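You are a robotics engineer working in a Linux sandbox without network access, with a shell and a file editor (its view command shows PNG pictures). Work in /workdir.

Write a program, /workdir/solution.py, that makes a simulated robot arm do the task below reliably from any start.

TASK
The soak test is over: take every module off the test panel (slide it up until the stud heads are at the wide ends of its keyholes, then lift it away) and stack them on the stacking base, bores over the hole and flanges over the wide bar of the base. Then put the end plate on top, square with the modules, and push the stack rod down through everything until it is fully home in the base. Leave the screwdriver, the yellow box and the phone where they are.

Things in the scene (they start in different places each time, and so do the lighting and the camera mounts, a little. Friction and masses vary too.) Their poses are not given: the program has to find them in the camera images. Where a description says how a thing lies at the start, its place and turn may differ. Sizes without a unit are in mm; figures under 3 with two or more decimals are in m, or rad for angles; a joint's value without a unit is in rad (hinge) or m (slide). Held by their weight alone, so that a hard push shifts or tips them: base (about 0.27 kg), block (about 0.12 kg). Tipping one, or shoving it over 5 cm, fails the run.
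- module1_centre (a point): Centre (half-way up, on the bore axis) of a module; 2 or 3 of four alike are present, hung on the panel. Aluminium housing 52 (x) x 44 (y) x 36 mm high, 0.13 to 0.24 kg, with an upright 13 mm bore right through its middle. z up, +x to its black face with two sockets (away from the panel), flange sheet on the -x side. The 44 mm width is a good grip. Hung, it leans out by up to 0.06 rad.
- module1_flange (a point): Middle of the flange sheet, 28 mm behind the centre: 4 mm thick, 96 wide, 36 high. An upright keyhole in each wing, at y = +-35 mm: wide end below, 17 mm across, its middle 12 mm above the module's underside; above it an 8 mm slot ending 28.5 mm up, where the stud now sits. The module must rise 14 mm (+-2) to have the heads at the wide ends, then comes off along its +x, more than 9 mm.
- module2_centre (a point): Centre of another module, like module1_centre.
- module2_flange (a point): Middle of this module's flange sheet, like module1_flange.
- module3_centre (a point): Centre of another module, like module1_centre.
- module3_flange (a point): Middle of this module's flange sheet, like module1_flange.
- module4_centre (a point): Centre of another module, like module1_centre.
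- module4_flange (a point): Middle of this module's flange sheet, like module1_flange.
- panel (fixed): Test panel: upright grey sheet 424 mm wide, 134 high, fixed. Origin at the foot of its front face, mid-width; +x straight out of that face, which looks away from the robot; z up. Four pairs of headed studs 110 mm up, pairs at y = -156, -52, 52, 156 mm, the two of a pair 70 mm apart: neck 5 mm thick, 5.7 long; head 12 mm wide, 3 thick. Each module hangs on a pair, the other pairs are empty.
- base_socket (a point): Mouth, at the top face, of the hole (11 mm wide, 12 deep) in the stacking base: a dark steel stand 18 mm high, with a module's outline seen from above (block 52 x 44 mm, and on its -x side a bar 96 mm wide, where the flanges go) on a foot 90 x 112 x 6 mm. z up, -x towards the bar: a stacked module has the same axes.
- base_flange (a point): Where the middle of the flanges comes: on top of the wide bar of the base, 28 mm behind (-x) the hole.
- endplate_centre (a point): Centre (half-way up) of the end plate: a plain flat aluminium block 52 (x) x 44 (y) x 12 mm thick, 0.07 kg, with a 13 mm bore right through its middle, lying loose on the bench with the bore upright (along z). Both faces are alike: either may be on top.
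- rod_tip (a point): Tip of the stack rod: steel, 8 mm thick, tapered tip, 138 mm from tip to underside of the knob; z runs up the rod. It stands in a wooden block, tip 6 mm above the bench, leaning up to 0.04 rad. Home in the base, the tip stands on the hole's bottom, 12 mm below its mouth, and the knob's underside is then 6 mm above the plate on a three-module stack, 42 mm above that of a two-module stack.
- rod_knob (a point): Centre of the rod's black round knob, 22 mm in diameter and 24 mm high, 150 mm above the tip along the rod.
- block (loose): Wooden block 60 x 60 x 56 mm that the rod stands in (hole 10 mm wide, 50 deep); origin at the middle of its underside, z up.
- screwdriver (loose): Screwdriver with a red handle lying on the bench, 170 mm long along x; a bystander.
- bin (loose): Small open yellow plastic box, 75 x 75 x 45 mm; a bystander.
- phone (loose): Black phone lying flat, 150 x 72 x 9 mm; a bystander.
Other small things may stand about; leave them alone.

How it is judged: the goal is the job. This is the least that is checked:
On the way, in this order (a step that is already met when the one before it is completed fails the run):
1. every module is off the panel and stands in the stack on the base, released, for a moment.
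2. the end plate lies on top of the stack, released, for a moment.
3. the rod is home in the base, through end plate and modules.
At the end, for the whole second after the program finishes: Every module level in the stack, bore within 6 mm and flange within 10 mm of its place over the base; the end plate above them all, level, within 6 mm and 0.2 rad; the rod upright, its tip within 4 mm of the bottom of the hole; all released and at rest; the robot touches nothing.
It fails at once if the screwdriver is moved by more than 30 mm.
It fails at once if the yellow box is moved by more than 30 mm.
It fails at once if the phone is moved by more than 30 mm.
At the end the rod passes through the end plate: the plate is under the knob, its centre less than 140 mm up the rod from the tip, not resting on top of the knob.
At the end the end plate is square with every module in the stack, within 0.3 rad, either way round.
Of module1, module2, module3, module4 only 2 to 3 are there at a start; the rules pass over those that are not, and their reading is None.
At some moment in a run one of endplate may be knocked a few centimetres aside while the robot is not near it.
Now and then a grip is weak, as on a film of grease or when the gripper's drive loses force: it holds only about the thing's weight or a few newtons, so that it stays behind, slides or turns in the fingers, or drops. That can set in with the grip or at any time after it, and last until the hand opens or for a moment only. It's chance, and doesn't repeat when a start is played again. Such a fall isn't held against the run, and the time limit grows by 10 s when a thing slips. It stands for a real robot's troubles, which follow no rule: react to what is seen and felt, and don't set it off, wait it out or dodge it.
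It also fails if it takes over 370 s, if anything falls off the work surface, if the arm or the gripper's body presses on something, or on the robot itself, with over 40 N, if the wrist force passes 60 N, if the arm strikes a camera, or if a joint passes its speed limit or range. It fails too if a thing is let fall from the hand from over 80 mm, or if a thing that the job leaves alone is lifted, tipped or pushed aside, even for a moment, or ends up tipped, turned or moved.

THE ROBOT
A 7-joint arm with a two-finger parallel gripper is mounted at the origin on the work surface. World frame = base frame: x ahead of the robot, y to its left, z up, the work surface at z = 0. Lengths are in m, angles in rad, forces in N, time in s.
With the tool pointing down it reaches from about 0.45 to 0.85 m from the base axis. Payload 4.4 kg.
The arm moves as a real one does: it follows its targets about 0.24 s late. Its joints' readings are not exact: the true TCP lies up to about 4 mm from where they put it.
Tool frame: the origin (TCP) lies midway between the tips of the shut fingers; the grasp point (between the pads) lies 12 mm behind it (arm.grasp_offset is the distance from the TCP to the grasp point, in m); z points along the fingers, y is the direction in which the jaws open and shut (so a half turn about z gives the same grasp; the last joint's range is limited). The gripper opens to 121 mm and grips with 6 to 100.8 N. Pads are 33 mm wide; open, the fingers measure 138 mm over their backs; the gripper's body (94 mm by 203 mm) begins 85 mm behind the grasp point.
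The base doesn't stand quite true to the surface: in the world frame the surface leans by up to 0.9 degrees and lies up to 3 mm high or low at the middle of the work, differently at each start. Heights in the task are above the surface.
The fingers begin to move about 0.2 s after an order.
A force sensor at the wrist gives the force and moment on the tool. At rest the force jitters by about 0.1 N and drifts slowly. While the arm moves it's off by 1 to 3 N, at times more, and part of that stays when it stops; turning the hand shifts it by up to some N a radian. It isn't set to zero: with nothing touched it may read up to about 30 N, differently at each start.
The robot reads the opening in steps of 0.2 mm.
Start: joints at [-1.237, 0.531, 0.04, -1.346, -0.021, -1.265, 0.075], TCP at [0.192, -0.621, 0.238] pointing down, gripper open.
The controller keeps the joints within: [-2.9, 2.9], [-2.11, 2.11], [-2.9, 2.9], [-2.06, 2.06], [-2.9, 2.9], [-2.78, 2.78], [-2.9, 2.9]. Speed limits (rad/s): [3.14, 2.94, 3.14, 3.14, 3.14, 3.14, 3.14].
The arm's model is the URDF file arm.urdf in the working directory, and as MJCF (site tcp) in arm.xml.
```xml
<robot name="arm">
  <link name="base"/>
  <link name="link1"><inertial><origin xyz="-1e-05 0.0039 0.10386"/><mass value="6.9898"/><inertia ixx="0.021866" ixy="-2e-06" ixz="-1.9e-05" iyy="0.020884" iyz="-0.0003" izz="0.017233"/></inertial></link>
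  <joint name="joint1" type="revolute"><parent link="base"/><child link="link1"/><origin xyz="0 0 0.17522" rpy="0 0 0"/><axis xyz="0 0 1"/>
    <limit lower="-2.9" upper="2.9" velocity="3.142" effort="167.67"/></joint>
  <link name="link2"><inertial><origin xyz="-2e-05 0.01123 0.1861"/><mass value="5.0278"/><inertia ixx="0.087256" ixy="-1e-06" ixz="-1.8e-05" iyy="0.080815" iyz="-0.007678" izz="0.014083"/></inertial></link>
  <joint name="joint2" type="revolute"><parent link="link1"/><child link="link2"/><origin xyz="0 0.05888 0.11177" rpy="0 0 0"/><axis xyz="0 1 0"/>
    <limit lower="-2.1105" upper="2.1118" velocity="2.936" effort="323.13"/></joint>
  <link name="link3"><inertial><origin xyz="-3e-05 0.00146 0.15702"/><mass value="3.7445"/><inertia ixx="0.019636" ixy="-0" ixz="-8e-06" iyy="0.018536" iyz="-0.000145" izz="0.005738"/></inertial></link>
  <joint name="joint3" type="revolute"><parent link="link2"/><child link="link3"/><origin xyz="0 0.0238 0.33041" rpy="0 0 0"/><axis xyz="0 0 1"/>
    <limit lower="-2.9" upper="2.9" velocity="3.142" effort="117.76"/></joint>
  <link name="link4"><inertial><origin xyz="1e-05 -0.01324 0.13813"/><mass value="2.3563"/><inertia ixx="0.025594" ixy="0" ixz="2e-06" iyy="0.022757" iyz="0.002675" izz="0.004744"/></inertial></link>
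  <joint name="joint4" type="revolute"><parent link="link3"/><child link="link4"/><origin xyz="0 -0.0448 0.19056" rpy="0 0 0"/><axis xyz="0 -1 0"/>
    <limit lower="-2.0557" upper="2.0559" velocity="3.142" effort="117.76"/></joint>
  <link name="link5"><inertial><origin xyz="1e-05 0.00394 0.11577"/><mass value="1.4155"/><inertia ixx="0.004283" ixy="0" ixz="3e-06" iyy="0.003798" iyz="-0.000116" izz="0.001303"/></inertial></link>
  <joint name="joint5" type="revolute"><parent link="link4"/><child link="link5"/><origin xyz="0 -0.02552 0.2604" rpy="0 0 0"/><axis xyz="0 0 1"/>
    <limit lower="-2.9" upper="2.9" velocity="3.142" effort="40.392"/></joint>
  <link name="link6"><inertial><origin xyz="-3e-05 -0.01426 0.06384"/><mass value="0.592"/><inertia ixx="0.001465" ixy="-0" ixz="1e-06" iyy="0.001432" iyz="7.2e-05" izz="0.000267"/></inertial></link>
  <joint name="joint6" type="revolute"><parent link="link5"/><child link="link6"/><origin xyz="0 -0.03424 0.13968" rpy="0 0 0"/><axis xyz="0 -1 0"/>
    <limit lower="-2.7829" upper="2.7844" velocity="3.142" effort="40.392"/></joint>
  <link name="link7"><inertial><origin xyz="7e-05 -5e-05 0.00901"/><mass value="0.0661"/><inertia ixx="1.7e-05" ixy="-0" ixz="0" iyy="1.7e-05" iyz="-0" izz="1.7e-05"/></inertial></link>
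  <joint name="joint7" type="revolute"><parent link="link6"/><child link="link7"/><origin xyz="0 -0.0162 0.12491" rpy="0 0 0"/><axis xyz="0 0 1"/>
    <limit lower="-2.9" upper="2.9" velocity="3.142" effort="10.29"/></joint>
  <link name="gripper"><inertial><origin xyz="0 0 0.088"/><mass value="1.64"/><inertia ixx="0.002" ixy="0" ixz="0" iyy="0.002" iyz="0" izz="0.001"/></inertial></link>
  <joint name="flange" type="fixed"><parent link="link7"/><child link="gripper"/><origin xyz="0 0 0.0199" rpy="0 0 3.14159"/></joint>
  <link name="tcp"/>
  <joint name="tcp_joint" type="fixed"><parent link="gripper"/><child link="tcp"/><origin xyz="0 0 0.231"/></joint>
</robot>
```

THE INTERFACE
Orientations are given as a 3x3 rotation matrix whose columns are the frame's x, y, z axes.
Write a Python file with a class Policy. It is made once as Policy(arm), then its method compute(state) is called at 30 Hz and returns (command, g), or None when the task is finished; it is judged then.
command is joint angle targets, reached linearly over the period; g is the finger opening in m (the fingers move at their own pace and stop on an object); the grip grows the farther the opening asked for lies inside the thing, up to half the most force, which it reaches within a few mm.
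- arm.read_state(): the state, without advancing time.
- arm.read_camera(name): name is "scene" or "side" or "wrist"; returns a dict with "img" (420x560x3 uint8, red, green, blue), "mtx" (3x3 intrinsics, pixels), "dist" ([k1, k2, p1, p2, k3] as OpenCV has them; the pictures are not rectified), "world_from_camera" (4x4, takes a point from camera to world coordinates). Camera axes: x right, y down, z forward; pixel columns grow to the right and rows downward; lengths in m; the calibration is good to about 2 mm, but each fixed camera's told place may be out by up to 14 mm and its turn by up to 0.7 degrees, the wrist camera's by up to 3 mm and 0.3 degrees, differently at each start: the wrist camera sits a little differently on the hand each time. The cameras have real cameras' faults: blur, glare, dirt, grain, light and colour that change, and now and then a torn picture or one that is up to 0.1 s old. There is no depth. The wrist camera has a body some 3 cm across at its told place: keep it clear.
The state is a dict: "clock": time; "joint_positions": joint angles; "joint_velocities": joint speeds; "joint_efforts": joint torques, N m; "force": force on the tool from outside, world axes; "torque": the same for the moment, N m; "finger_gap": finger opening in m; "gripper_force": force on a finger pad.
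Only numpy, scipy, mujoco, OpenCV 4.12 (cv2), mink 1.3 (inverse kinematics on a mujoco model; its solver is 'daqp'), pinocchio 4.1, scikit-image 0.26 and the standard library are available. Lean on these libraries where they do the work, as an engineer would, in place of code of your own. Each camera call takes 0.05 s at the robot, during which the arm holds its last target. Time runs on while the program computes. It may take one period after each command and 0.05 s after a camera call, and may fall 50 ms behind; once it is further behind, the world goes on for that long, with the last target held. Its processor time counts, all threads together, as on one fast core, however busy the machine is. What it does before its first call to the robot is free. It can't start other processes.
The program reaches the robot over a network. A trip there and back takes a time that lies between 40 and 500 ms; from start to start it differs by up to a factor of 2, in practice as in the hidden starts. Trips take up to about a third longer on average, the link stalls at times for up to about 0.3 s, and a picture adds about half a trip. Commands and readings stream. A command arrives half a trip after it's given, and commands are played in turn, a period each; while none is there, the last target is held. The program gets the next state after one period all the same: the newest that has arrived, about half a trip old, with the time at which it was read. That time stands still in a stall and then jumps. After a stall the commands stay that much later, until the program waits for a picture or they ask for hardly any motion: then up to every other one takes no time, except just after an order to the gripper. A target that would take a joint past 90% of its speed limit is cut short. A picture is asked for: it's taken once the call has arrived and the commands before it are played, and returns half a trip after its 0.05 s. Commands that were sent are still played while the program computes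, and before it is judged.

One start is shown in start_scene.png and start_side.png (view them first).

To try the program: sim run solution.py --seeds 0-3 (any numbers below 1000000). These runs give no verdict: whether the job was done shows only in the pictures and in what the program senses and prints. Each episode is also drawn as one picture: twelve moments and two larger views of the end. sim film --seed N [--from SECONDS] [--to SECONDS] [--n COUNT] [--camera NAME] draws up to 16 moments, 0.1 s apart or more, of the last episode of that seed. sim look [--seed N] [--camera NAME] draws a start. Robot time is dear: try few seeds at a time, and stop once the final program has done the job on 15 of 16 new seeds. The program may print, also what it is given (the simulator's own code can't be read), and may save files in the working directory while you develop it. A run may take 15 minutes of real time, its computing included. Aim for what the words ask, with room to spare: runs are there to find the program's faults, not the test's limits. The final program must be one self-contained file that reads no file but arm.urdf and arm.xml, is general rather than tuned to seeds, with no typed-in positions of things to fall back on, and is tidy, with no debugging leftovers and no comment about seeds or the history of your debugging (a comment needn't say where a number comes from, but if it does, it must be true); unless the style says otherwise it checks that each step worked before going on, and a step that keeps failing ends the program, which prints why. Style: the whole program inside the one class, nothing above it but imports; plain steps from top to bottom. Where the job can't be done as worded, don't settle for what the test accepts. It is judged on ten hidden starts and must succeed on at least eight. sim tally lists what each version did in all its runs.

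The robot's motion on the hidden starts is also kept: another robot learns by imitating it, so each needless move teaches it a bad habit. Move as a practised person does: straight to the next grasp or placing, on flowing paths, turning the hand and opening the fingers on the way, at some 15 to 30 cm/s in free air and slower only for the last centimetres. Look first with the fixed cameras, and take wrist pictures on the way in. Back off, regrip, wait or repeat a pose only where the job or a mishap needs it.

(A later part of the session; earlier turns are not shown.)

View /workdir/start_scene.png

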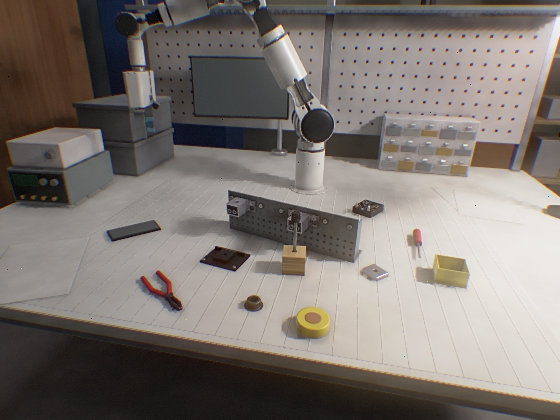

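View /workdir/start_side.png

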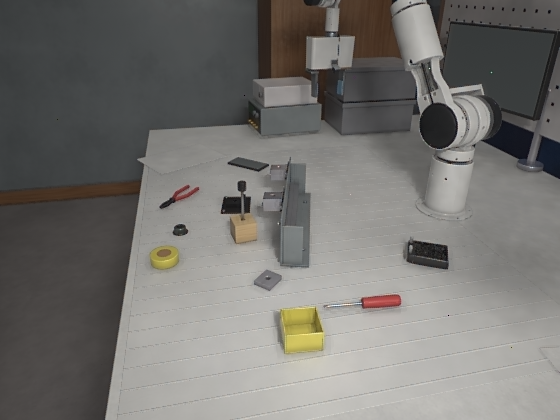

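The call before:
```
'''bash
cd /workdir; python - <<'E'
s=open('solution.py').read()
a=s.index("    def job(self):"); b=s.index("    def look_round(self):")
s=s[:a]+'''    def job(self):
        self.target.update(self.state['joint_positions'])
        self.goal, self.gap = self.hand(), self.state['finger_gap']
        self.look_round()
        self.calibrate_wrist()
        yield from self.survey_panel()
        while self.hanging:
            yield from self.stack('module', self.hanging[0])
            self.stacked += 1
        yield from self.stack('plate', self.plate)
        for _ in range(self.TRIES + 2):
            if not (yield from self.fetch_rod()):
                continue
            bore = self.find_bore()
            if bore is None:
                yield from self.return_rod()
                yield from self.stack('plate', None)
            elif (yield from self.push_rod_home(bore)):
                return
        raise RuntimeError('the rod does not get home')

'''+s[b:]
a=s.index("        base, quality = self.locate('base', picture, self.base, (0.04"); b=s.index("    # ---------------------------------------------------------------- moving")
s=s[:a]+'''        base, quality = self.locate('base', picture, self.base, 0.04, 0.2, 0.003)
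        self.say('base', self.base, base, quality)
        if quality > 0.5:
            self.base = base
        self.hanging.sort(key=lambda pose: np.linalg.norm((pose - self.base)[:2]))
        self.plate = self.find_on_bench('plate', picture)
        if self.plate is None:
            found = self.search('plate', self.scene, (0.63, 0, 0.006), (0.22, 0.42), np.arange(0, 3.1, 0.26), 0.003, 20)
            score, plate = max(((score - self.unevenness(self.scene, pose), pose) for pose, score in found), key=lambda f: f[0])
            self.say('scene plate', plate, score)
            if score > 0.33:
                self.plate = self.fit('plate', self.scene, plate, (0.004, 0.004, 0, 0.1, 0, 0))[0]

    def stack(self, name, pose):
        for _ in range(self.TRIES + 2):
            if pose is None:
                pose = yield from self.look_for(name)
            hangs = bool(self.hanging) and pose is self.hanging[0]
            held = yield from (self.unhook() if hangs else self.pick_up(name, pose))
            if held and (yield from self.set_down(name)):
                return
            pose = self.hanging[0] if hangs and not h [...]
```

```text
seed 10: ran (101.26 s, 0.23 s of it while the program computed)
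  peaks (forces smoothed over 0.04 s; joint_speed as a share of its limit): {'wrist_N': 40.14, 'joint_speed': 0.48}
  printed:
    0.0 scene [ 0.4429 -0.0758 -0.0014  0.0704 -0.      0.    ] 0.82844627 [ 0.625  0.11   0.018 -0.15   0.     0.   ] 0.6892179 [0.606 0.312 0.    0.    0.    0.   ] 0.47860512
    0.0 fingers [-0.0015  0.0027 -0.0011  0.0016 -0.      0.    ] 0.8397493630711352
    4.0   slot [ 0.4861 -0.2467  0.1024  0.0696  0.053   0.    ] 0.5899229596424913
    4.0   slot [ 0.4861 -0.1362  0.1068  0.0711  0.053   0.    ] 0.31269524501788093
    4.0   slot [ 0.4719 -0.0389  0.1023  0.0681  0.053   0.    ] 0.6653397654809002
    4.0   slot [0.4651 0.0649 0.1033 0.0626 0.053  0.    ] 0.6389548174579306
    4.0 shift [ 0.0018 -0.0172  0.002  -0.0036 -0.      0.    ]
    4.0 base [ 0.6268  0.0928  0.018  -0.15    0.      0.    ] [ 0.6178  0.097   0.0193 -0.0977 -0.      0.    ] 0.5162802102854586
    4.0   on bench? [ 0.5248 -0.1579  0.0024  2.6969 -0.      0.    ] 0.6743630812815714
    6.3 sight module [0.4676 0.0657 0.1039 0.071  0.053  0.    ] [0.0025 0.0008 0.0006 0.0084 0.     0.    ] 0.730059147406326 [ 0.0002 -0.0007  0.0008]
    8.2 grip 0.04389 50.389809384942055 [-0.1545 -0.1083  0.478 ]
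    9.6 out True [-0.0704 -0.0237 -4.9294]
    9.6 room at seat [0.0446]
    11.5 held [ 0.0002 -0.0001 -0.0004  0.      0.      0.    ] 0.680455619953402
    11.5 base [ 0.0047 -0.0016 -0.0015 -0.0068 -0.     -0.    ] 0.5061631848590281
    13.2 touch True 0.0028331019915815783 [-2.1404  0.9587 12.8619]
    13.9 placed [ 0.0009  0.     -0.0005  0.0004  0.      0.    ] 0.7540194997821514
    16.6 sight module [ 0.4724 -0.0385  0.1029  0.071   0.053   0.    ] [ 0.0005  0.0004  0.0006  0.0029 -0.      0.    ] 0.7184030454137967 [ 0.0003  0.0006 -0.0002]
    18.5 grip 0.04389 50.39186663925648 [-0.2491 -0.2264  0.7675]
    19.9 out True [ 0.148  -0.3691 -4.5127]
    19.9 room at seat [0.0446]
    21.9 held [ 0.0002 -0.0001 -0.0003  0.      0.      0.    ] 0.6359128247968602
    21.9 base [ 0.     -0.0003 -0.0028 -0.0018 -0.     -0.    ] 0.5634468332624466
    24.0 touch True -0.00019406456345162637 [-1.3361  0.2434  5.8854]
    24.6 placed [ 0.0006 -0.     -0.0003  0.0002  0.      0.    ] 0.7249134071485931
    27.7 sight module [ 0.4821 -0.2466  0.1021  0.0707  0.053   0.    ] [-0.004   0.0001 -0.0003  0.0011  0.      0.    ] 0.7092514762653471 [0.0006 0.0012 0.    ]
    29.7 grip 0.04389 50.3898149728775 [-1.1317  1.5927  1.8867]
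    31.1 out True [ 0.1443 -0.1206 -5.2599]
    31.1 room at seat [0.0446]
    33.8 held [ 0.0003 -0.     -0.0004  0.      0.      0.    ] 0.6211903212225784
    33.8 base [-0.     -0.0004 -0.0028 -0.0025 -0.     -0.    ] 0.5898622600489527
    35.9 touch True 0.0002893637359692447 [-1.4923  0.1935  6.6382]
    36.5 placed [ 0.0005 -0.0001 -0.0006  0.0015  0.     -0.    ] 0.6976247845818375
    36.5 grasp (array([ 0.5248, -0.1579,  0.0071, -0.4447,  0.5   ,  0.    ]), 0.044) 1.8401397555434764
    39.2 sight plate [ 0.5227 -0.1573 -0.0016  2.6945  0.      0.    ] [-0.0021  0.0005 -0.004  -0.0024  0.      0.    ] 0.5014908671765617 [ 0.0004  0.0011 -0.0002]
    39.2 grasp (array([ 0.5227, -0.1573,  0.0031, -0.4471,  0.5   ,  0.    ]), 0.044) 1.5024391561336388
    42.3 grip 0.044044 20.721457509462198 [ 5.1423  1.4472 40.2993]
    42.3 room at seat [0.0351]
    44.9 held [-0.0007 -0.0002  0.0003  0.      0.     -0.    ] 0.13940716664696512
    44.9 SLID [-0.0044  0.0003  0.0015 -0.0032 -0.     -0.    ] 0.5609203741971799
    44.9 base [-0.0015  0.0004 -0.0027 -0.0093  0.     -0.    ] 0.44465928276443034
    49.0 touch True -0.00158891832814409 [1.0542 0.4979 6.8162]
    49.6 placed [0.0021 0.0002 0.0002 0.0283 0.     0.    ] 0.5648813528809569
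    52.1 sight block [ 0.6158  0.3045  0.0013  0.1406 -0.      0.    ] [ 0.008   0.0097  0.0013  0.1406 -0.      0.    ] 0.511718959027222 [ 0.0006 -0.0012 -0.0006]
    52.1 knob [ 0.0031  0.001   0.156  -0.0003 -0.     -0.    ] 0.6478711214084146
    54.5 grip 0.021252 51.22062489244854 [ 0.0288 -0.6962  1.1292]
    56.9 tip [ 0.6105  0.0975  0.1581 -0.1036  0.0005 -0.0008] [-0.     0.    -0.139 -0.     0.    -0.   ]
    56.9 bore [ 0.0026 -0.0001 -0.0007 -0.0084 -0.      0.    ] 0.541757340135538 base [ 0.0003 -0.001  -0.0007  0.0014  0.      0.    ]
    56.9   screws 0.6901769367519808
    56.9 tip [ 0.6106  0.0966  0.1586 -0.1046  0.     -0.0001] [-0.     0.    -0.139 -0.     0.    -0.   ]
    56.9 bore [ 0.0026 -0.0002 -0.0005 -0.0051 -0.      0.    ] 0.5602218396657865 base [ 0.0004 -0.001  -0.0008 -0.002   0.      0.    ]
    56.9   screws 0.6914528681058215
    56.9 RETURN ROD
    64.1 bottom True 0.00048535657507836616 [-0.4508 -0.3171  7.5278]
    64.7 LOOK FOR plate [ 0.6225  0.0954  0.0206 -0.1046 -0.      0.    ]
    66.7   on stack? [ 0.6242  0.0959  0.1324 -0.0379 -0.      0.    ] 0.5476779638504162
    66.7   screws 0.7068059994039044
    66.7   on bench? [ 0.6303  0.2538  0.0029  0.1457 -0.      0.    ] 0.3881195700292447
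    68.8   on stack? [ 0.6192  0.0903  0.1334 -0.0643 -0.     -0.    ] 0.4789029832192241
    68.8   on bench? [ 0.5959  0.1937  0.0055  2.508  -0.     -0.    ] 0.3468732038686428
    71.0   on stack? [ 0.6237  0.0971  0.1307 -0.104  -0.      0.    ] 0.6934411944118388
    71.0   screws 0.7226149556311119
    71.0   on bench? [ 0.6313  0.2535  0.0021  0.1697  0.     -0.    ] 0.3469980167653251
    73.1   on stack? [ 0.6251  0.0923  0.1324 -0.0939 -0.     -0.    ] 0.6910126737896993
    73.1   screws 0.7403314608646204
    73.1   on bench? [ 0.628   0.2534  0.003   0.1432 -0.      0.    ] 0.7003673859521811
    73.1 grasp (array([ 0.628 ,  0.2534,  0.0076, -1.4276,  0.5   ,  0.    ]), 0.052) 5.192224113048052
    76.1 sight plate [ 0.635   0.2532  0.0074  0.158  -0.      0.    ] [ 0.007  -0.0002  0.0045  0.0148 -0.      0.    ] 0.46018833915531865 [ 0.0004 -0.0003  0.0012]
    76.1 grasp (array([ 0.635 ,  0.2532,  0.0086, -1.4128,  0.25  ,  0.    ]), 0.052) 3.5798814295488253
    78.9 grip 0.051744 24.388554990291595 [-0.0668  0.2134  1.0186]
    78.9 room at seat [0.0336]
    80.9 held [-0.0006 -0.0001  0.0001  0.     -0.      0.    ] 0.5313556588409598
    80.9 base [ 0.0007 -0.0011 -0.0027 -0.0013 -0.      0.    ] 0.5421985860044944
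    83.4 touch True -0.0014665025641260598 [-1.4518 -0.335   5.85  ]
    84.0 placed [ 0.0007 -0.0003 -0.0002  0.0067  0.      0.    ] 0.7755511721034725
    86.6 sight block [ 0.6173  0.303  -0.0014  0.1203 -0.      0.    ] [ 0.0015 -0.0015 -0.0027 -0.0203 -0.      0.    ] 0.46591220273151923 [ 0.0003 -0.0009  0.0004]
    86.6 knob [-0.0048  0.0031  0.156  -0.001   0.      0.    ] 0.652037706266432
    88.9 grip 0.021252 51.15208825562149 [-0.1956  0.1349 -0.59  ]
    91.3 tip [ 0.6235  0.1088  0.1582 -1.6739  0.0001 -0.0004] [ 0.     0.    -0.139 -0.     0.    -0.   ]
    91.3 bore [ 0.002  -0.001  -0.0007 -0.0017 -0.     -0.    ] 0.7014816248025969 base [ 0.0016 -0.002  -0.0012 -0.0028 -0.     -0.    ]
    91.3   screws 0.3040110413816475
    97.6 bottom False -0.0038584894525907076 [-0.1908 -0.7202 -0.008 ]
    99.3 DONE [-0.0073 -0.0014  0.1423 -0.0093 -0.      0.    ] 0.6086948991332828
    LOG data/t397762256.pkl
seed 11: ran (79.62 s, 0.23 s of it while the program computed)
  peaks (forces smoothed over 0.04 s; joint_speed as a share of its limit): {'wrist_N': 20.64, 'joint_speed': 0.5}
  printed:
    0.0 scene [ 0.4823 -0.1321  0.0005 -0.7368 -0.     -0.    ] 0.6721699 [ 0.645 -0.11   0.018  0.     0.     0.   ] 0.705771 [ 0.63  -0.348  0.     0.     0.     0.   ] 0.38766494
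    0.0 fingers [-0.0022 -0.0006 -0.0005 -0.0003 -0.     -0.    ] 0.8295312698942865
    3.4   slot [ 0.3679 -0.2344  0.1041 -0.6725  0.053  -0.    ] 0.2362495073752881
    3.4   slot [ 0.4697 -0.1834  0.0984 -0.7165  0.053  -0.    ] 0.627137295853037
    3.4   slot [ 0.5382 -0.1047  0.0979 -0.7159  0.053  -0.    ] 0.7058852095538608
    3.4   slot [ 0.5616 -0.0681  0.1071 -0.8337  0.053  -0.    ] 0.3113004643126501
    3.4 shift [-0.0013  0.0089 -0.0044  0.0206 -0.     -0.    ]
    3.4 base [ 0.6437 -0.1011  0.018   0.      0.      0.    ] [ 0.6472 -0.1053  0.0151  0.0826 -0.     -0.    ] 0.6858232417651581
    3.4   on bench? [ 0.5836  0.1344  0.0007  0.5264  0.     -0.    ] 0.40232964989081543
    3.4 scene plate [0.606 0.168 0.006 1.56  0.    0.   ] 0.5145133
    5.4 sight module [ 0.5395 -0.104   0.0991 -0.7161  0.053  -0.    ] [ 0.0013  0.0007  0.0012 -0.0001 -0.     -0.    ] 0.7435247613905355 [ 0.0001 -0.0004  0.0016]
    7.0 grip 0.04389 50.40003776550293 [1.1229 0.7731 1.4905]
    8.3 out True [-1.2728  1.3381  1.0379]
    8.3 room at seat [-0.0027]
    10.1 held [-0.0001  0.0003 -0.0003  0.     -0.     -0.    ] 0.7312473620365412
    10.1 base [ 0.002  -0.0004  0.0007 -0.0024 -0.     -0.    ] 0.5586356309376509
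    11.6 touch True 0.002287203073877909 [-1.0281  0.6225  9.1072]
    12.0 placed [ 0.0008  0.0001 -0.0001  0.0006 -0.     -0.    ] 0.7403917741350974
    14.3 sight module [ 0.4695 -0.1813  0.0986 -0.7152  0.053  -0.    ] [-0.0002  0.0021  0.0002  0.0012 -0.     -0.    ] 0.7304532100698238 [ 0.0008  0.0005 -0.0001]
    16.0 grip 0.04389 50.39985805749893 [ 0.9498 -0.0153  1.8741]
    17.2 out True [-1.6433  1.4799  0.6509]
    17.2 room at seat [0.0349]
    19.1 held [-0.      0.0002 -0.0001  0.     -0.     -0.    ] 0.6951061987993432
    19.1 base [-0.0001 -0.0005 -0.0022  0.0003 -0.     -0.    ] 0.5721425856816938
    20.9 touch True -0.0001896546628093465 [-0.5884  0.2503  4.5346]
    21.3 placed [ 0.0008 -0.      0.0003 -0.0016  0.      0.    ] 0.6977399881928772
    21.3 grasp (array([0.6047, 0.1684, 0.0107, 0.0663, 0.5   , 0.    ]), 0.052) 1.5138929766006282
    24.1 sight plate [0.609  0.1687 0.0095 0.2756 0.     0.    ] [ 0.0043  0.0002  0.0035 -1.3615  0.     -0.    ] 0.41793144136112537 [ 0.0004 -0.0001  0.0014]
    24.1 sight plate [ 0.609   0.1685  0.0047  1.6481 -0.      0.    ] [ 0.0043  0.0001 -0.0013  0.011  -0.      0.    ] 0.45642796796800017 [0.0001 0.0002 0.0004]
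    24.1 grasp (array([0.609 , 0.1685, 0.0094, 0.0773, 0.5   , 0.    ]), 0.052) 1.5109766150305188
    26.8 grip 0.050820000000000004 50.43101789167849 [ 0.2488 -0.324   0.2765]
    26.8 room at seat [0.0306]
    29.4 held [-0.0003 -0.0001 -0.0004  0.     -0.      0.    ] 0.41004592531759415
    29.4 base [-0.0004 -0.0009 -0.0033 -0.0006 -0.     -0.    ] 0.4265207150551805
    31.2 touch True -0.0001348881380456579 [-0.1338 -0.4846  4.482 ]
    31.6 placed [-0.0001  0.0045 -0.0053  0.013  -0.      0.    ] 0.465383557243436
    31.6 placed [ 0.001   0.002  -0.0023  0.0131 -0.      0.    ] 0.47906464482363326
    34.0 sight block [ 0.6373 -0.3341 -0.0016  0.2336  0.      0.    ] [ 0.0086  0.005  -0.0016  0.2336  0.      0.    ] 0.4075476864077707 [ 0.0001  0.0013 -0.0006]
    34.0 knob [ 0.0036 -0.0014  0.156  -0.0006 -0.      0.    ] 0.6370322344739622
    36.0 grip 0.021252 51.23790085315704 [0.4917 0.0567 0.9929]
    38.4 tip [ 0.648  -0.0955  0.1196 -1.4911  0.0003 -0.0008] [-0.     0.    -0.139 -0.     0.    -0.   ]
    38.4 bore [ 0.0012 -0.0027 -0.0005 -0.0109 -0.     -0.    ] 0.46503010802953665 base [-0.0008 -0.0008 -0.0007 -0.0027 -0.     -0.    ]
    38.4   screws 0.5512221807854824
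    38.4 tip [ 0.6481 -0.0944  0.1199 -1.4916  0.     -0.0002] [-0.     0.    -0.139 -0.     0.    -0.   ]
    38.4 bore [ 0.0015 -0.0028 -0.0004  0.0173 -0.     -0.    ] 0.5021472314734213 base [-0.0008 -0.0009 -0.0007 -0.0014 -0.     -0.    ]
    38.4   screws 0.57832859009047
    38.4 RETURN ROD
    44.8 bottom True 0.0004030022191942595 [-0.291   0.0539  7.6565]
    45.2 LOOK FOR plate [ 0.6492 -0.1057  0.018   0.0802 -0.     -0.    ]
    47.3   on stack? [ 0.6365 -0.0745  0.0956  0.1064 -0.     -0.    ] 0.6119358245730536
    47.3   screws 0.566599055523328
    47.3   on bench? [ 0.6628 -0.058   0.0048  4.7288 -0.      0.    ] 0.39143374004263004
    48.9   on stack? [ 0.6468 -0.1091  0.0931  0.0822 -0.     -0.    ] 0.5273682671190871
    48.9   screws 0.5181115274534569
    48.9 grasp (array([ 0.6468, -0.1091,  0.0906, -1.4886,  0.    ,  0.    ]), 0.052) 0.7723633204024434
    50.6 sight plate [ 0.6371 -0.0732  0.0939  0.111  -0.     -0.    ] [-0.0096  0.0358  0.0008  0.0288 -0.      0.    ] 0.550920355442457 [-0.0007 -0.0006  0.0008]
    50.6 grasp (array([ 0.6371, -0.0732,  0.0914, -1.4598,  0.    ,  0.    ]), 0.052) 0.028764486962108426
    52.9 grip 0.051744 50.39582848548889 [-0.3037  0.0266  0.7072]
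    52.9 room at seat [0.035]
    53.1 SLIP plate 0.051898 7.47216135263443 [ 0.6372 -0.0733  0.0917 -1.4598 -0.0002  0.0002]
    53.7 LOOK FOR plate [ 0.6372 -0.0733  0.0917 -1.4598 -0.0002  0.0002]
    55.3   on stack? [ 0.6362 -0.0742  0.0952  0.1011 -0.     -0.    ] 0.625878283211241
    55.3   screws 0.5722782003722036
    55.3   on bench? [0.5924 0.0486 0.0068 1.8818 0.     0.    ] 0.34958573170016627
    56.9   on stack? [ 0.6468 -0.109   0.0929  0.0853 -0.     -0.    ] 0.5162900762900924
    56.9   screws 0.5380708020931055
    56.9 grasp (array([ 0.6468, -0.109 ,  0.0904, -1.4855,  0.    ,  0.    ]), 0.052) 0.7692769868569549
    58.7 sight plate [ 0.6364 -0.0733  0.0941  0.1073 -0.     -0.    ] [-0.0104  0.0357  0.0012  0.022   0.      0.    ] 0.5238562310021563 [-0.0011 -0.0012  0.0009]
    58.7 grasp (array([ 0.6364, -0.0733,  0.0916, -1.4635,  0.    ,  0.    ]), 0.052) 0.0219723931317084
    61.0 grip 0.051590000000000004 50.39145469665527 [-0.3746 -0.3744  1.0089]
    61.0 room at seat [0.035]
    62.2 held [-0.0007 -0.0001  0.0001  0.     -0.      0.    ] 0.433894534445157
    62.2 base [-0.0004  0.0003 -0.0029 -0.0005 -0.      0.    ] 0.4858968782112952
    64.4 touch True -0.0013031387865139604 [-0.971   0.6534  7.0463]
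    64.9 placed [ 0.0012 -0.0003 -0.0007  0.0062 -0.      0.    ] 0.5342715808364251
    67.1 sight block [ 0.6373 -0.3341 -0.0022  0.2391 -0.      0.    ] [ 0.0001 -0.     -0.0006  0.0055 -0.      0.    ] 0.4474922336955913 [ 0.0004  0.0019 -0.0003]
    67.1 knob [ 0.0032 -0.0009  0.156  -0.0012  0.     -0.    ] 0.6608674036942203
    69.1 grip 0.021252 51.241689920425415 [-0.0269 -0.1835  0.2685]
    71.5 tip [ 0.6482 -0.0949  0.1195 -1.4901  0.0013 -0.0006] [ 0.     0.    -0.139 -0.     0.     0.   ]
    71.5 bore [ 0.0002 -0.0016 -0.0003 -0.0064 -0.      0.    ] 0.6657792492491503 base [-0.0008 -0.0008 -0.0007 -0.0029 -0.      0.    ]
    71.5   screws 0.22333814531641621
    76.6 bottom True -0.003007836596294139 [-1.7098 -0.1701  9.1559]
    77.9 DONE [ 0.0061 -0.003   0.1418 -0.0001  0.      0.    ] 0.6205778343957408
    LOG data/t692063813.pkl
seed 12: ran (56.11 s, 0.07 s of it while the program computed)
  peaks (forces smoothed over 0.04 s; joint_speed as a share of its limit): {'wrist_N': 14.64, 'joint_speed': 0.43}
  printed:
    0.0 scene [ 0.5444  0.0572 -0.0024 -0.1971 -0.      0.    ] 0.6914563 [ 0.72  -0.025  0.018  0.3    0.     0.   ] 0.7064645 [0.702 0.186 0.    0.    0.    0.   ] 0.46957552
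    0.0 fingers [0.0009 0.001  0.0025 0.0007 0.     0.    ] 0.8131956947141552
    4.1   slot [ 0.5344 -0.11    0.1015 -0.1649  0.053   0.    ] 0.6312420942505638
    4.1   slot [ 0.5504 -0.007   0.0993 -0.1572  0.053   0.    ] 0.6548827093463614
    4.1   slot [ 0.5264  0.1036  0.106  -0.1516  0.053   0.    ] 0.2451690275537509
    4.1   slot [ 0.583   0.2002  0.0989 -0.1544  0.053   0.    ] 0.6946144546258277
    4.1 shift [-0.0155 -0.0064  0.0003  0.0383 -0.     -0.    ]
    4.1 base [ 0.7045 -0.0314  0.018   0.3     0.      0.    ] [ 0.7105 -0.0317  0.0233  0.3065 -0.     -0.    ] 0.7229867572945011
    4.1   on bench? [ 0.6059 -0.1161  0.0094  1.8207 -0.      0.    ] 0.6255641382632765
    5.9 sight module [ 0.5492 -0.0056  0.1022 -0.1553  0.053   0.    ] [-0.0012  0.0013  0.0029  0.002  -0.     -0.    ] 0.7369015849907394 [0.0004 0.0005 0.0015]
    7.5 grip 0.04389 20.877458341419697 [ 0.0151 -0.5179  0.1047]
    8.8 out True [-2.1843  0.7484  0.8075]
    8.8 room at seat [0.0446]
    10.5 held [ 0.0001  0.0001 -0.      0.     -0.     -0.    ] 0.7302051742726632
    10.5 base [-0.0009 -0.002  -0.0021  0.0131 -0.     -0.    ] 0.5840663837756306
    12.1 touch True 0.0015236858721829685 [-0.5618 -0.1013  7.4636]
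    12.5 placed [ 0.0008  0.0004  0.0001 -0.0018 -0.     -0.    ] 0.7590809483396386
    14.8 sight module [ 0.5312 -0.1084  0.1027 -0.1562  0.053   0.    ] [-0.0032  0.0016  0.0012  0.0086 -0.     -0.    ] 0.7418137418109845 [0.0015 0.0004 0.    ]
    16.4 grip 0.04389 20.120279230177402 [0.6601 0.5113 0.8091]
    17.7 out True [-2.1808  0.3181  0.6183]
    17.7 room at seat [0.0446]
    19.5 held [ 0.0001  0.0002 -0.0002  0.     -0.     -0.    ] 0.6863054470239607
    19.5 base [-0.0002 -0.0002 -0.0014  0.0005 -0.     -0.    ] 0.617186747689531
    21.4 touch True -0.00016382667125669492 [-0.9136 -0.1349  4.9565]
    21.8 placed [ 0.0007  0.0002 -0.0004 -0.0019 -0.     -0.    ] 0.7353975464288449
    24.4 sight module [ 0.585   0.1998  0.101  -0.1553  0.053   0.    ] [ 0.002  -0.0004  0.0021 -0.0008 -0.      0.    ] 0.7705000317484884 [ 0.0007 -0.0011  0.0007]
    25.9 grip 0.04389 50.357923060655594 [-0.521   0.699   0.9685]
    27.2 out True [-2.4381  0.5088  1.2301]
    27.2 room at seat [0.0446]
    29.8 held [ 0.0001  0.0001  0.     -0.     -0.     -0.    ] 0.6792568292277621
    29.8 base [-0.0002 -0.0004 -0.001   0.0022 -0.     -0.    ] 0.661150205103432
    31.6 touch True 0.0002566683648372453 [-0.5628 -0.6751  4.4321]
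    32.0 placed [ 0.0005  0.     -0.     -0.0031 -0.     -0.    ] 0.7297757610771598
    32.0 grasp (array([ 0.6059, -0.1161,  0.0069,  0.2499,  0.    ,  0.    ]), 0.052) 0.647796532816774
    34.3 sight plate [ 0.6203 -0.0881  0.0078  1.8011 -0.      0.    ] [ 0.0144  0.028  -0.0015 -0.0196 -0.      0.    ] 0.5677460148820036 [0.0008 0.0007 0.0008]
    34.3 grasp (array([ 0.6203, -0.0881,  0.0053,  0.2303,  0.    ,  0.    ]), 0.052) 0.019553720906786448
    36.6 grip 0.051744 50.343798995018005 [ 0.0163 -0.6654  1.3734]
    36.6 room at seat [0.035]
    39.1 held [ 0.0004 -0.0001 -0.0001  0.     -0.      0.    ] 0.3866593498975705
    39.1 base [ 0.0002 -0.0009 -0.0027  0.0114 -0.     -0.    ] 0.43065808172692094
    41.1 touch True -0.0014370835636416113 [-0.7529 -0.2371  4.5409]
    41.5 placed [ 0.0018 -0.0012  0.0017  0.0398 -0.     -0.    ] 0.522296290465694
    43.9 sight block [ 0.6932  0.1862 -0.0019 -0.1617 -0.      0.    ] [ 0.0067  0.0066 -0.0019 -0.1617 -0.      0.    ] 0.39430030822869255 [ 0.0003 -0.0018 -0.0001]
    43.9 knob [-0.0043  0.0054  0.156  -0.0019 -0.     -0.    ] 0.7042149531629187
    45.7 grip 0.021252 51.19677009343434 [-0.2638  0.0898  0.2087]
    48.1 tip [ 0.7057 -0.0205  0.1604 -1.25    0.0001  0.    ] [-0.     0.    -0.139  0.     0.    -0.   ]
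    48.1 bore [ 0.0022 -0.0016  0.0005 -0.0063  0.      0.    ] 0.7671233957570046 base [ 0.0012 -0.0022 -0.0004  0.0007 -0.      0.    ]
    48.1   screws 0.25434303919009366
    53.1 bottom True 0.002702141496703836 [ 0.1825 -0.5964  4.6824]
    54.4 DONE [ 0.0042  0.0006  0.1242  0.0139  0.     -0.    ] 0.7406332312539612
    LOG data/t985762507.pkl
seed 13: ran (108.07 s, 0.17 s of it while the program computed)
  peaks (forces smoothed over 0.04 s; joint_speed as a share of its limit): {'wrist_N': 22.71, 'joint_speed': 0.55}
  printed:
    0.0 scene [ 0.5596 -0.0585 -0.0022  0.0494 -0.      0.    ] 0.78448087 [0.665 0.21  0.018 0.3   0.    0.   ] 0.70367914 [ 0.702 -0.012  0.     0.     0.     0.   ] 0.52179104
    0.0 fingers [ 0.0002 -0.0012  0.0018  0.0004 -0.      0.    ] 0.8317092881124706
    3.9   slot [ 0.556  -0.2101  0.1005  0.1759  0.053   0.    ] 0.25075813397513547
    3.9   slot [ 0.5992 -0.1188  0.0991  0.0614  0.053   0.    ] 0.616871956874509
    3.9   slot [ 0.5923 -0.0145  0.0996  0.0645  0.053   0.    ] 0.6607410230427995
    3.9   slot [0.5853 0.0898 0.0987 0.0621 0.053  0.    ] 0.6732262385219893
    3.9 shift [ 0.0043 -0.0094 -0.0006  0.0133  0.      0.    ]
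    3.9 base [0.6693 0.2006 0.018  0.3    0.     0.    ] [ 0.66    0.1944  0.0294  0.367  -0.     -0.    ] 0.5398077130134272
    3.9   on bench? [ 0.5871 -0.3317  0.0113  1.6393 -0.     -0.    ] 0.6184220962903292
    6.1 sight module [0.5874 0.0908 0.1014 0.0674 0.053  0.    ] [ 0.0021  0.001   0.0026  0.0053 -0.      0.    ] 0.7563058898435187 [ 0.0003 -0.0009  0.001 ]
    7.9 grip 0.04389 50.39867699146271 [ 0.1888 -0.2429  0.5595]
    9.3 out True [ 0.1296 -0.1663 -5.7813]
    9.3 room at seat [0.0446]
    11.0 held [ 0.0019  0.0005 -0.0014 -0.      0.     -0.    ] 0.45040669673162975
    11.0 SLID [ 0.0008  0.0002 -0.0073 -0.0001 -0.     -0.    ] 0.7452744001898807
    11.0 base [ 0.0052  0.0087 -0.0105 -0.0023 -0.     -0.    ] 0.6620750451262262
    14.4 touch True 5.229267860169806e-05 [-1.35   -0.359   9.2107]
    14.9 placed [ 0.0013  0.0001 -0.0001 -0.0011 -0.     -0.    ] 0.7629542346267769
    17.3 sight module [ 0.5924 -0.0133  0.1009  0.0677  0.053   0.    ] [ 0.0001  0.0012  0.0012  0.0032 -0.      0.    ] 0.7530771037021597 [ 0.0003  0.0015 -0.0002]
    19.1 grip 0.04389 50.3991137444973 [-0.4682  1.1601  1.4764]
    20.4 out True [-1.9844  0.143   0.165 ]
    20.4 room at seat [0.0446]
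    22.6 held [-0.0001  0.0002 -0.0004  0.     -0.     -0.    ] 0.650806937123914
    22.6 base [ 0.0004 -0.0001 -0.0009 -0.0048 -0.     -0.    ] 0.6068100982267164
    24.6 touch True 0.00030086047779405434 [-0.7835 -0.2199  5.6446]
    25.1 placed [ 0.0009  0.0002  0.0001  0.0022 -0.      0.    ] 0.7266110932421164
    27.9 sight module [ 0.5973 -0.1174  0.1004  0.0672  0.053   0.    ] [-0.0019  0.0014  0.0013  0.0059 -0.      0.    ] 0.7433141030941113 [0.0004 0.0016 0.0003]
    29.7 grip 0.04389 50.43211966753006 [0.021  0.1651 0.1931]
    31.0 out True [-1.9703 -0.1139  0.2007]
    31.0 room at seat [0.0446]
    33.8 held [-0.0001  0.0002 -0.0005  0.     -0.     -0.    ] 0.6712318559372755
    33.8 base [ 0.0006 -0.0005 -0.0007 -0.0024 -0.     -0.    ] 0.6308794211170367
    35.6 touch True 9.799891441422681e-05 [-0.4451 -0.0949  5.4814]
    36.1 placed [ 0.0008  0.0002 -0.0005 -0.0004 -0.     -0.    ] 0.7250100243536329
    36.1 grasp (array([ 0.5871, -0.3317,  0.0125,  1.6393, -0.25  ,  0.    ]), 0.044) 2.0245932653107146
    40.1 sight plate [ 0.5805 -0.333   0.0043  1.6466 -0.     -0.    ] [-0.0066 -0.0013 -0.007   0.0073 -0.     -0.    ] 0.6035359522798942 [0.0006 0.0009 0.0012]
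    40.1 grasp (array([ 0.5805, -0.333 ,  0.0055,  1.6466, -0.25  ,  0.    ]), 0.044) 0.7573342048938541
    42.5 grip 0.043428 50.63688118010759 [ 0.1282 -0.1883  0.3294]
    42.5 room at seat [0.0321]
    46.5 held [ 0.0008  0.0002  0.0007  0.      0.     -0.    ] 0.6304812473199988
    46.5 base [-0.0105  0.0025 -0.0012 -0.2031 -0.     -0.    ] 0.1845381779166372
    48.4 touch True 0.00044180543649727233 [-0.5526 -0.5941  4.6457]
    48.9 placed [ 0.0014  0.0005  0.0027  0.0084 -0.      0.    ] 0.6471291147383613
    51.3 sight block [ 0.7054 -0.0211 -0.0019  0.037  -0.     -0.    ] [-0.0008  0.0003 -0.0019  0.037  -0.     -0.    ] 0.5529649580049862 [-0.      0.0017  0.0003]
    51.3 knob [-0.0026  0.0038  0.156   0.0006 -0.      0.    ] 0.6088188251544515
    53.4 grip 0.021098 50.39596083573997 [-0.1241 -0.2596  0.6443]
    55.8 tip [ 0.6544  0.1973  0.157   0.3642 -0.0002 -0.0002] [ 0.     0.    -0.139  0.     0.     0.   ]
    55.8 bore [ 0.0035 -0.0001 -0.0009  0.0013 -0.      0.    ] 0.5865590293192527 base [ 0.0012 -0.0016 -0.0002 -0.0067  0.      0.    ]
    55.8   screws 0.6792958000020783
    55.8 tip [0.654  0.1986 0.1571 0.3644 0.0001 0.0002] [ 0.     0.    -0.139  0.     0.     0.   ]
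    55.8 bore [ 0.0034 -0.     -0.0009 -0.0005 -0.      0.    ] 0.5687766302911257 base [ 0.0013 -0.0016 -0.0004 -0.0057  0.      0.    ]
    55.8   screws 0.741389828214629
    55.8 RETURN ROD
    62.4 bottom True 0.000219535610188476 [-1.3488 -0.0059  7.4984]
    62.9 LOOK FOR plate [ 0.6652  0.2031  0.0192  0.3647 -0.     -0.    ]
    65.0   on stack? [ 0.6679  0.2028  0.1277  0.367  -0.     -0.    ] 0.5563298568502385
    65.0   screws 0.7496662858479264
    65.0   on bench? [ 0.6982  0.0471  0.0061  0.8993 -0.     -0.    ] 0.6640664849259397
    65.0 grasp (array([0.6982, 0.0471, 0.0108, 0.8993, 0.5   , 0.    ]), 0.044) 6.652352688797908
    67.0 sight plate [ 0.6941  0.0472  0.0039  0.8928 -0.     -0.    ] [-0.0041  0.0001 -0.0022 -0.0065 -0.     -0.    ] 0.6477304781592581 [-0.0001  0.0009  0.0013]
    67.0 grasp (array([0.6941, 0.0472, 0.0086, 0.8928, 0.5   , 0.    ]), 0.044) 5.796148026666379
    70.0 grip 0.043428 50.59914216399193 [-0.5573  0.0242  0.3818]
    70.0 room at seat [0.0351]
    70.0 no clear route [-0.0054  0.03  ] -0.0021858449200807244
    72.3 held [-0.0019  0.0005  0.0003 -0.      0.     -0.    ] 0.45475778971770336
    72.3 SLID [-0.0028  0.0007 -0.0018 -0.0368  0.     -0.    ] 0.488332020909086
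    72.3 base [ 0.0012  0.0009 -0.0017 -0.0077  0.      0.    ] 0.42555739682228094
    75.9 touch False -0.002767047611762996 [-0.226  -0.0581  0.2409]
    76.4 placed [ 0.0028  0.0015 -0.0005  0.0018 -0.      0.    ] 0.4882052317362855
    76.4 placed [ 0.003   0.0013 -0.0004  0.0138 -0.      0.    ] 0.544764079998303
    76.4 LOOK FOR plate [ 0.6652  0.2031  0.1332  0.3647 -0.     -0.    ]
    78.6   on stack? [ 0.6698  0.204   0.1334  0.3642 -0.     -0.    ] 0.8251576422619996
    78.6   screws 0.31817044164397223
    78.6 grasp (array([0.6698, 0.204 , 0.1309, 0.3642, 0.    , 0.    ]), 0.044) 0.3014728299999538
    80.1 sight plate [ 0.6694  0.2043  0.1336  0.3712 -0.     -0.    ] [-0.0004  0.0003  0.0002  0.007  -0.     -0.    ] 0.7311743040125831 [-0.0002  0.0006  0.0013]
    80.1 grasp (array([0.6694, 0.2043, 0.1311, 0.3712, 0.    , 0.    ]), 0.044) 0.007041138420753712
    82.5 grip 0.043582 50.501929968595505 [ 0.0227 -0.0746  0.5203]
    82.5 room at seat [0.0347]
    83.2 SLIP plate 0.040964 0.0 [ 0.6695  0.2043  0.1314  0.3713 -0.0003 -0.0001]
    83.7 LOOK FOR plate [ 0.6695  0.2043  0.1314  0.3713 -0.0003 -0.0001]
    85.0   on stack? [ 0.6692  0.2034  0.1337  0.3668 -0.     -0.    ] 0.8096655191182525
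    85.0   screws 0.3003128291974579
    85.0 grasp (array([0.6692, 0.2034, 0.1312, 0.3668, 0.    , 0.    ]), 0.044) 0.30412951541293315
    86.5 sight plate [ 0.6687  0.2038  0.1339  0.3636 -0.     -0.    ] [-0.0005  0.0004  0.0002 -0.0032 -0.     -0.    ] 0.7304233481423285 [0.     0.0005 0.0011]
    86.5 grasp (array([0.6687, 0.2038, 0.1314, 0.3636, 0.    , 0.    ]), 0.044) 0.0031650368149969133
    88.8 grip 0.043582 50.55006444454193 [ 0.1094 -0.0736  0.8134]
    88.8 room at seat [0.0347]
    90.0 held [-0.0001  0.0001 -0.0004  0.     -0.      0.    ] 0.42934537744592643
    90.0 base [ 0.0008 -0.0007 -0.0008 -0.0033 -0.     -0.    ] 0.6399054471123655
    91.9 touch True 0.0005179355618693815 [-1.1819 -0.1363  6.7562]
    92.3 placed [ 0.0013  0.0013  0.0014 -0.0496  0.      0.    ] 0.4166629378404279
    94.7 sight block [ 0.7039 -0.0211 -0.0017  0.0385 -0.     -0.    ] [-0.0015 -0.      0.0003  0.0016  0.     -0.    ] 0.5520739624347493 [-0.0001  0.0015 -0.0001]
    94.7 knob [-0.0031 -0.002   0.156  -0.0023  0.     -0.    ] 0.5557432205929593
    96.8 grip 0.021098 50.415324065834284 [ 0.1218 -0.4748  1.0656]
    99.2 tip [0.6542 0.1977 0.1569 0.3639 0.0002 0.0002] [-0.     0.    -0.139  0.     0.    -0.   ]
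    99.2 bore [ 0.0017 -0.0007  0.0006  0.0024  0.     -0.    ] 0.7565929599213043 base [ 0.0013 -0.0015 -0.0003 -0.0071 -0.      0.    ]
    99.2   screws 0.26173393541853857
    104.8 bottom True -0.0012018500639488228 [-0.5758 -0.4668  8.2691]
    106.2 DONE [-0.0003  0.      0.126   0.0034 -0.     -0.    ] 0.6193699351759003
    LOG data/t804014264.pkl
seed 10 drawn, picture: /workdir/pics/film_19_10.png
seed 11 drawn, picture: /workdir/pics/film_19_11.png
seed 12 drawn, picture: /workdir/pics/film_19_12.png
seed 13 drawn, picture: /workdir/pics/film_19_13.png
4 run

real	2m3.652s
user	0m0.048s
sys	0m0.029s
```

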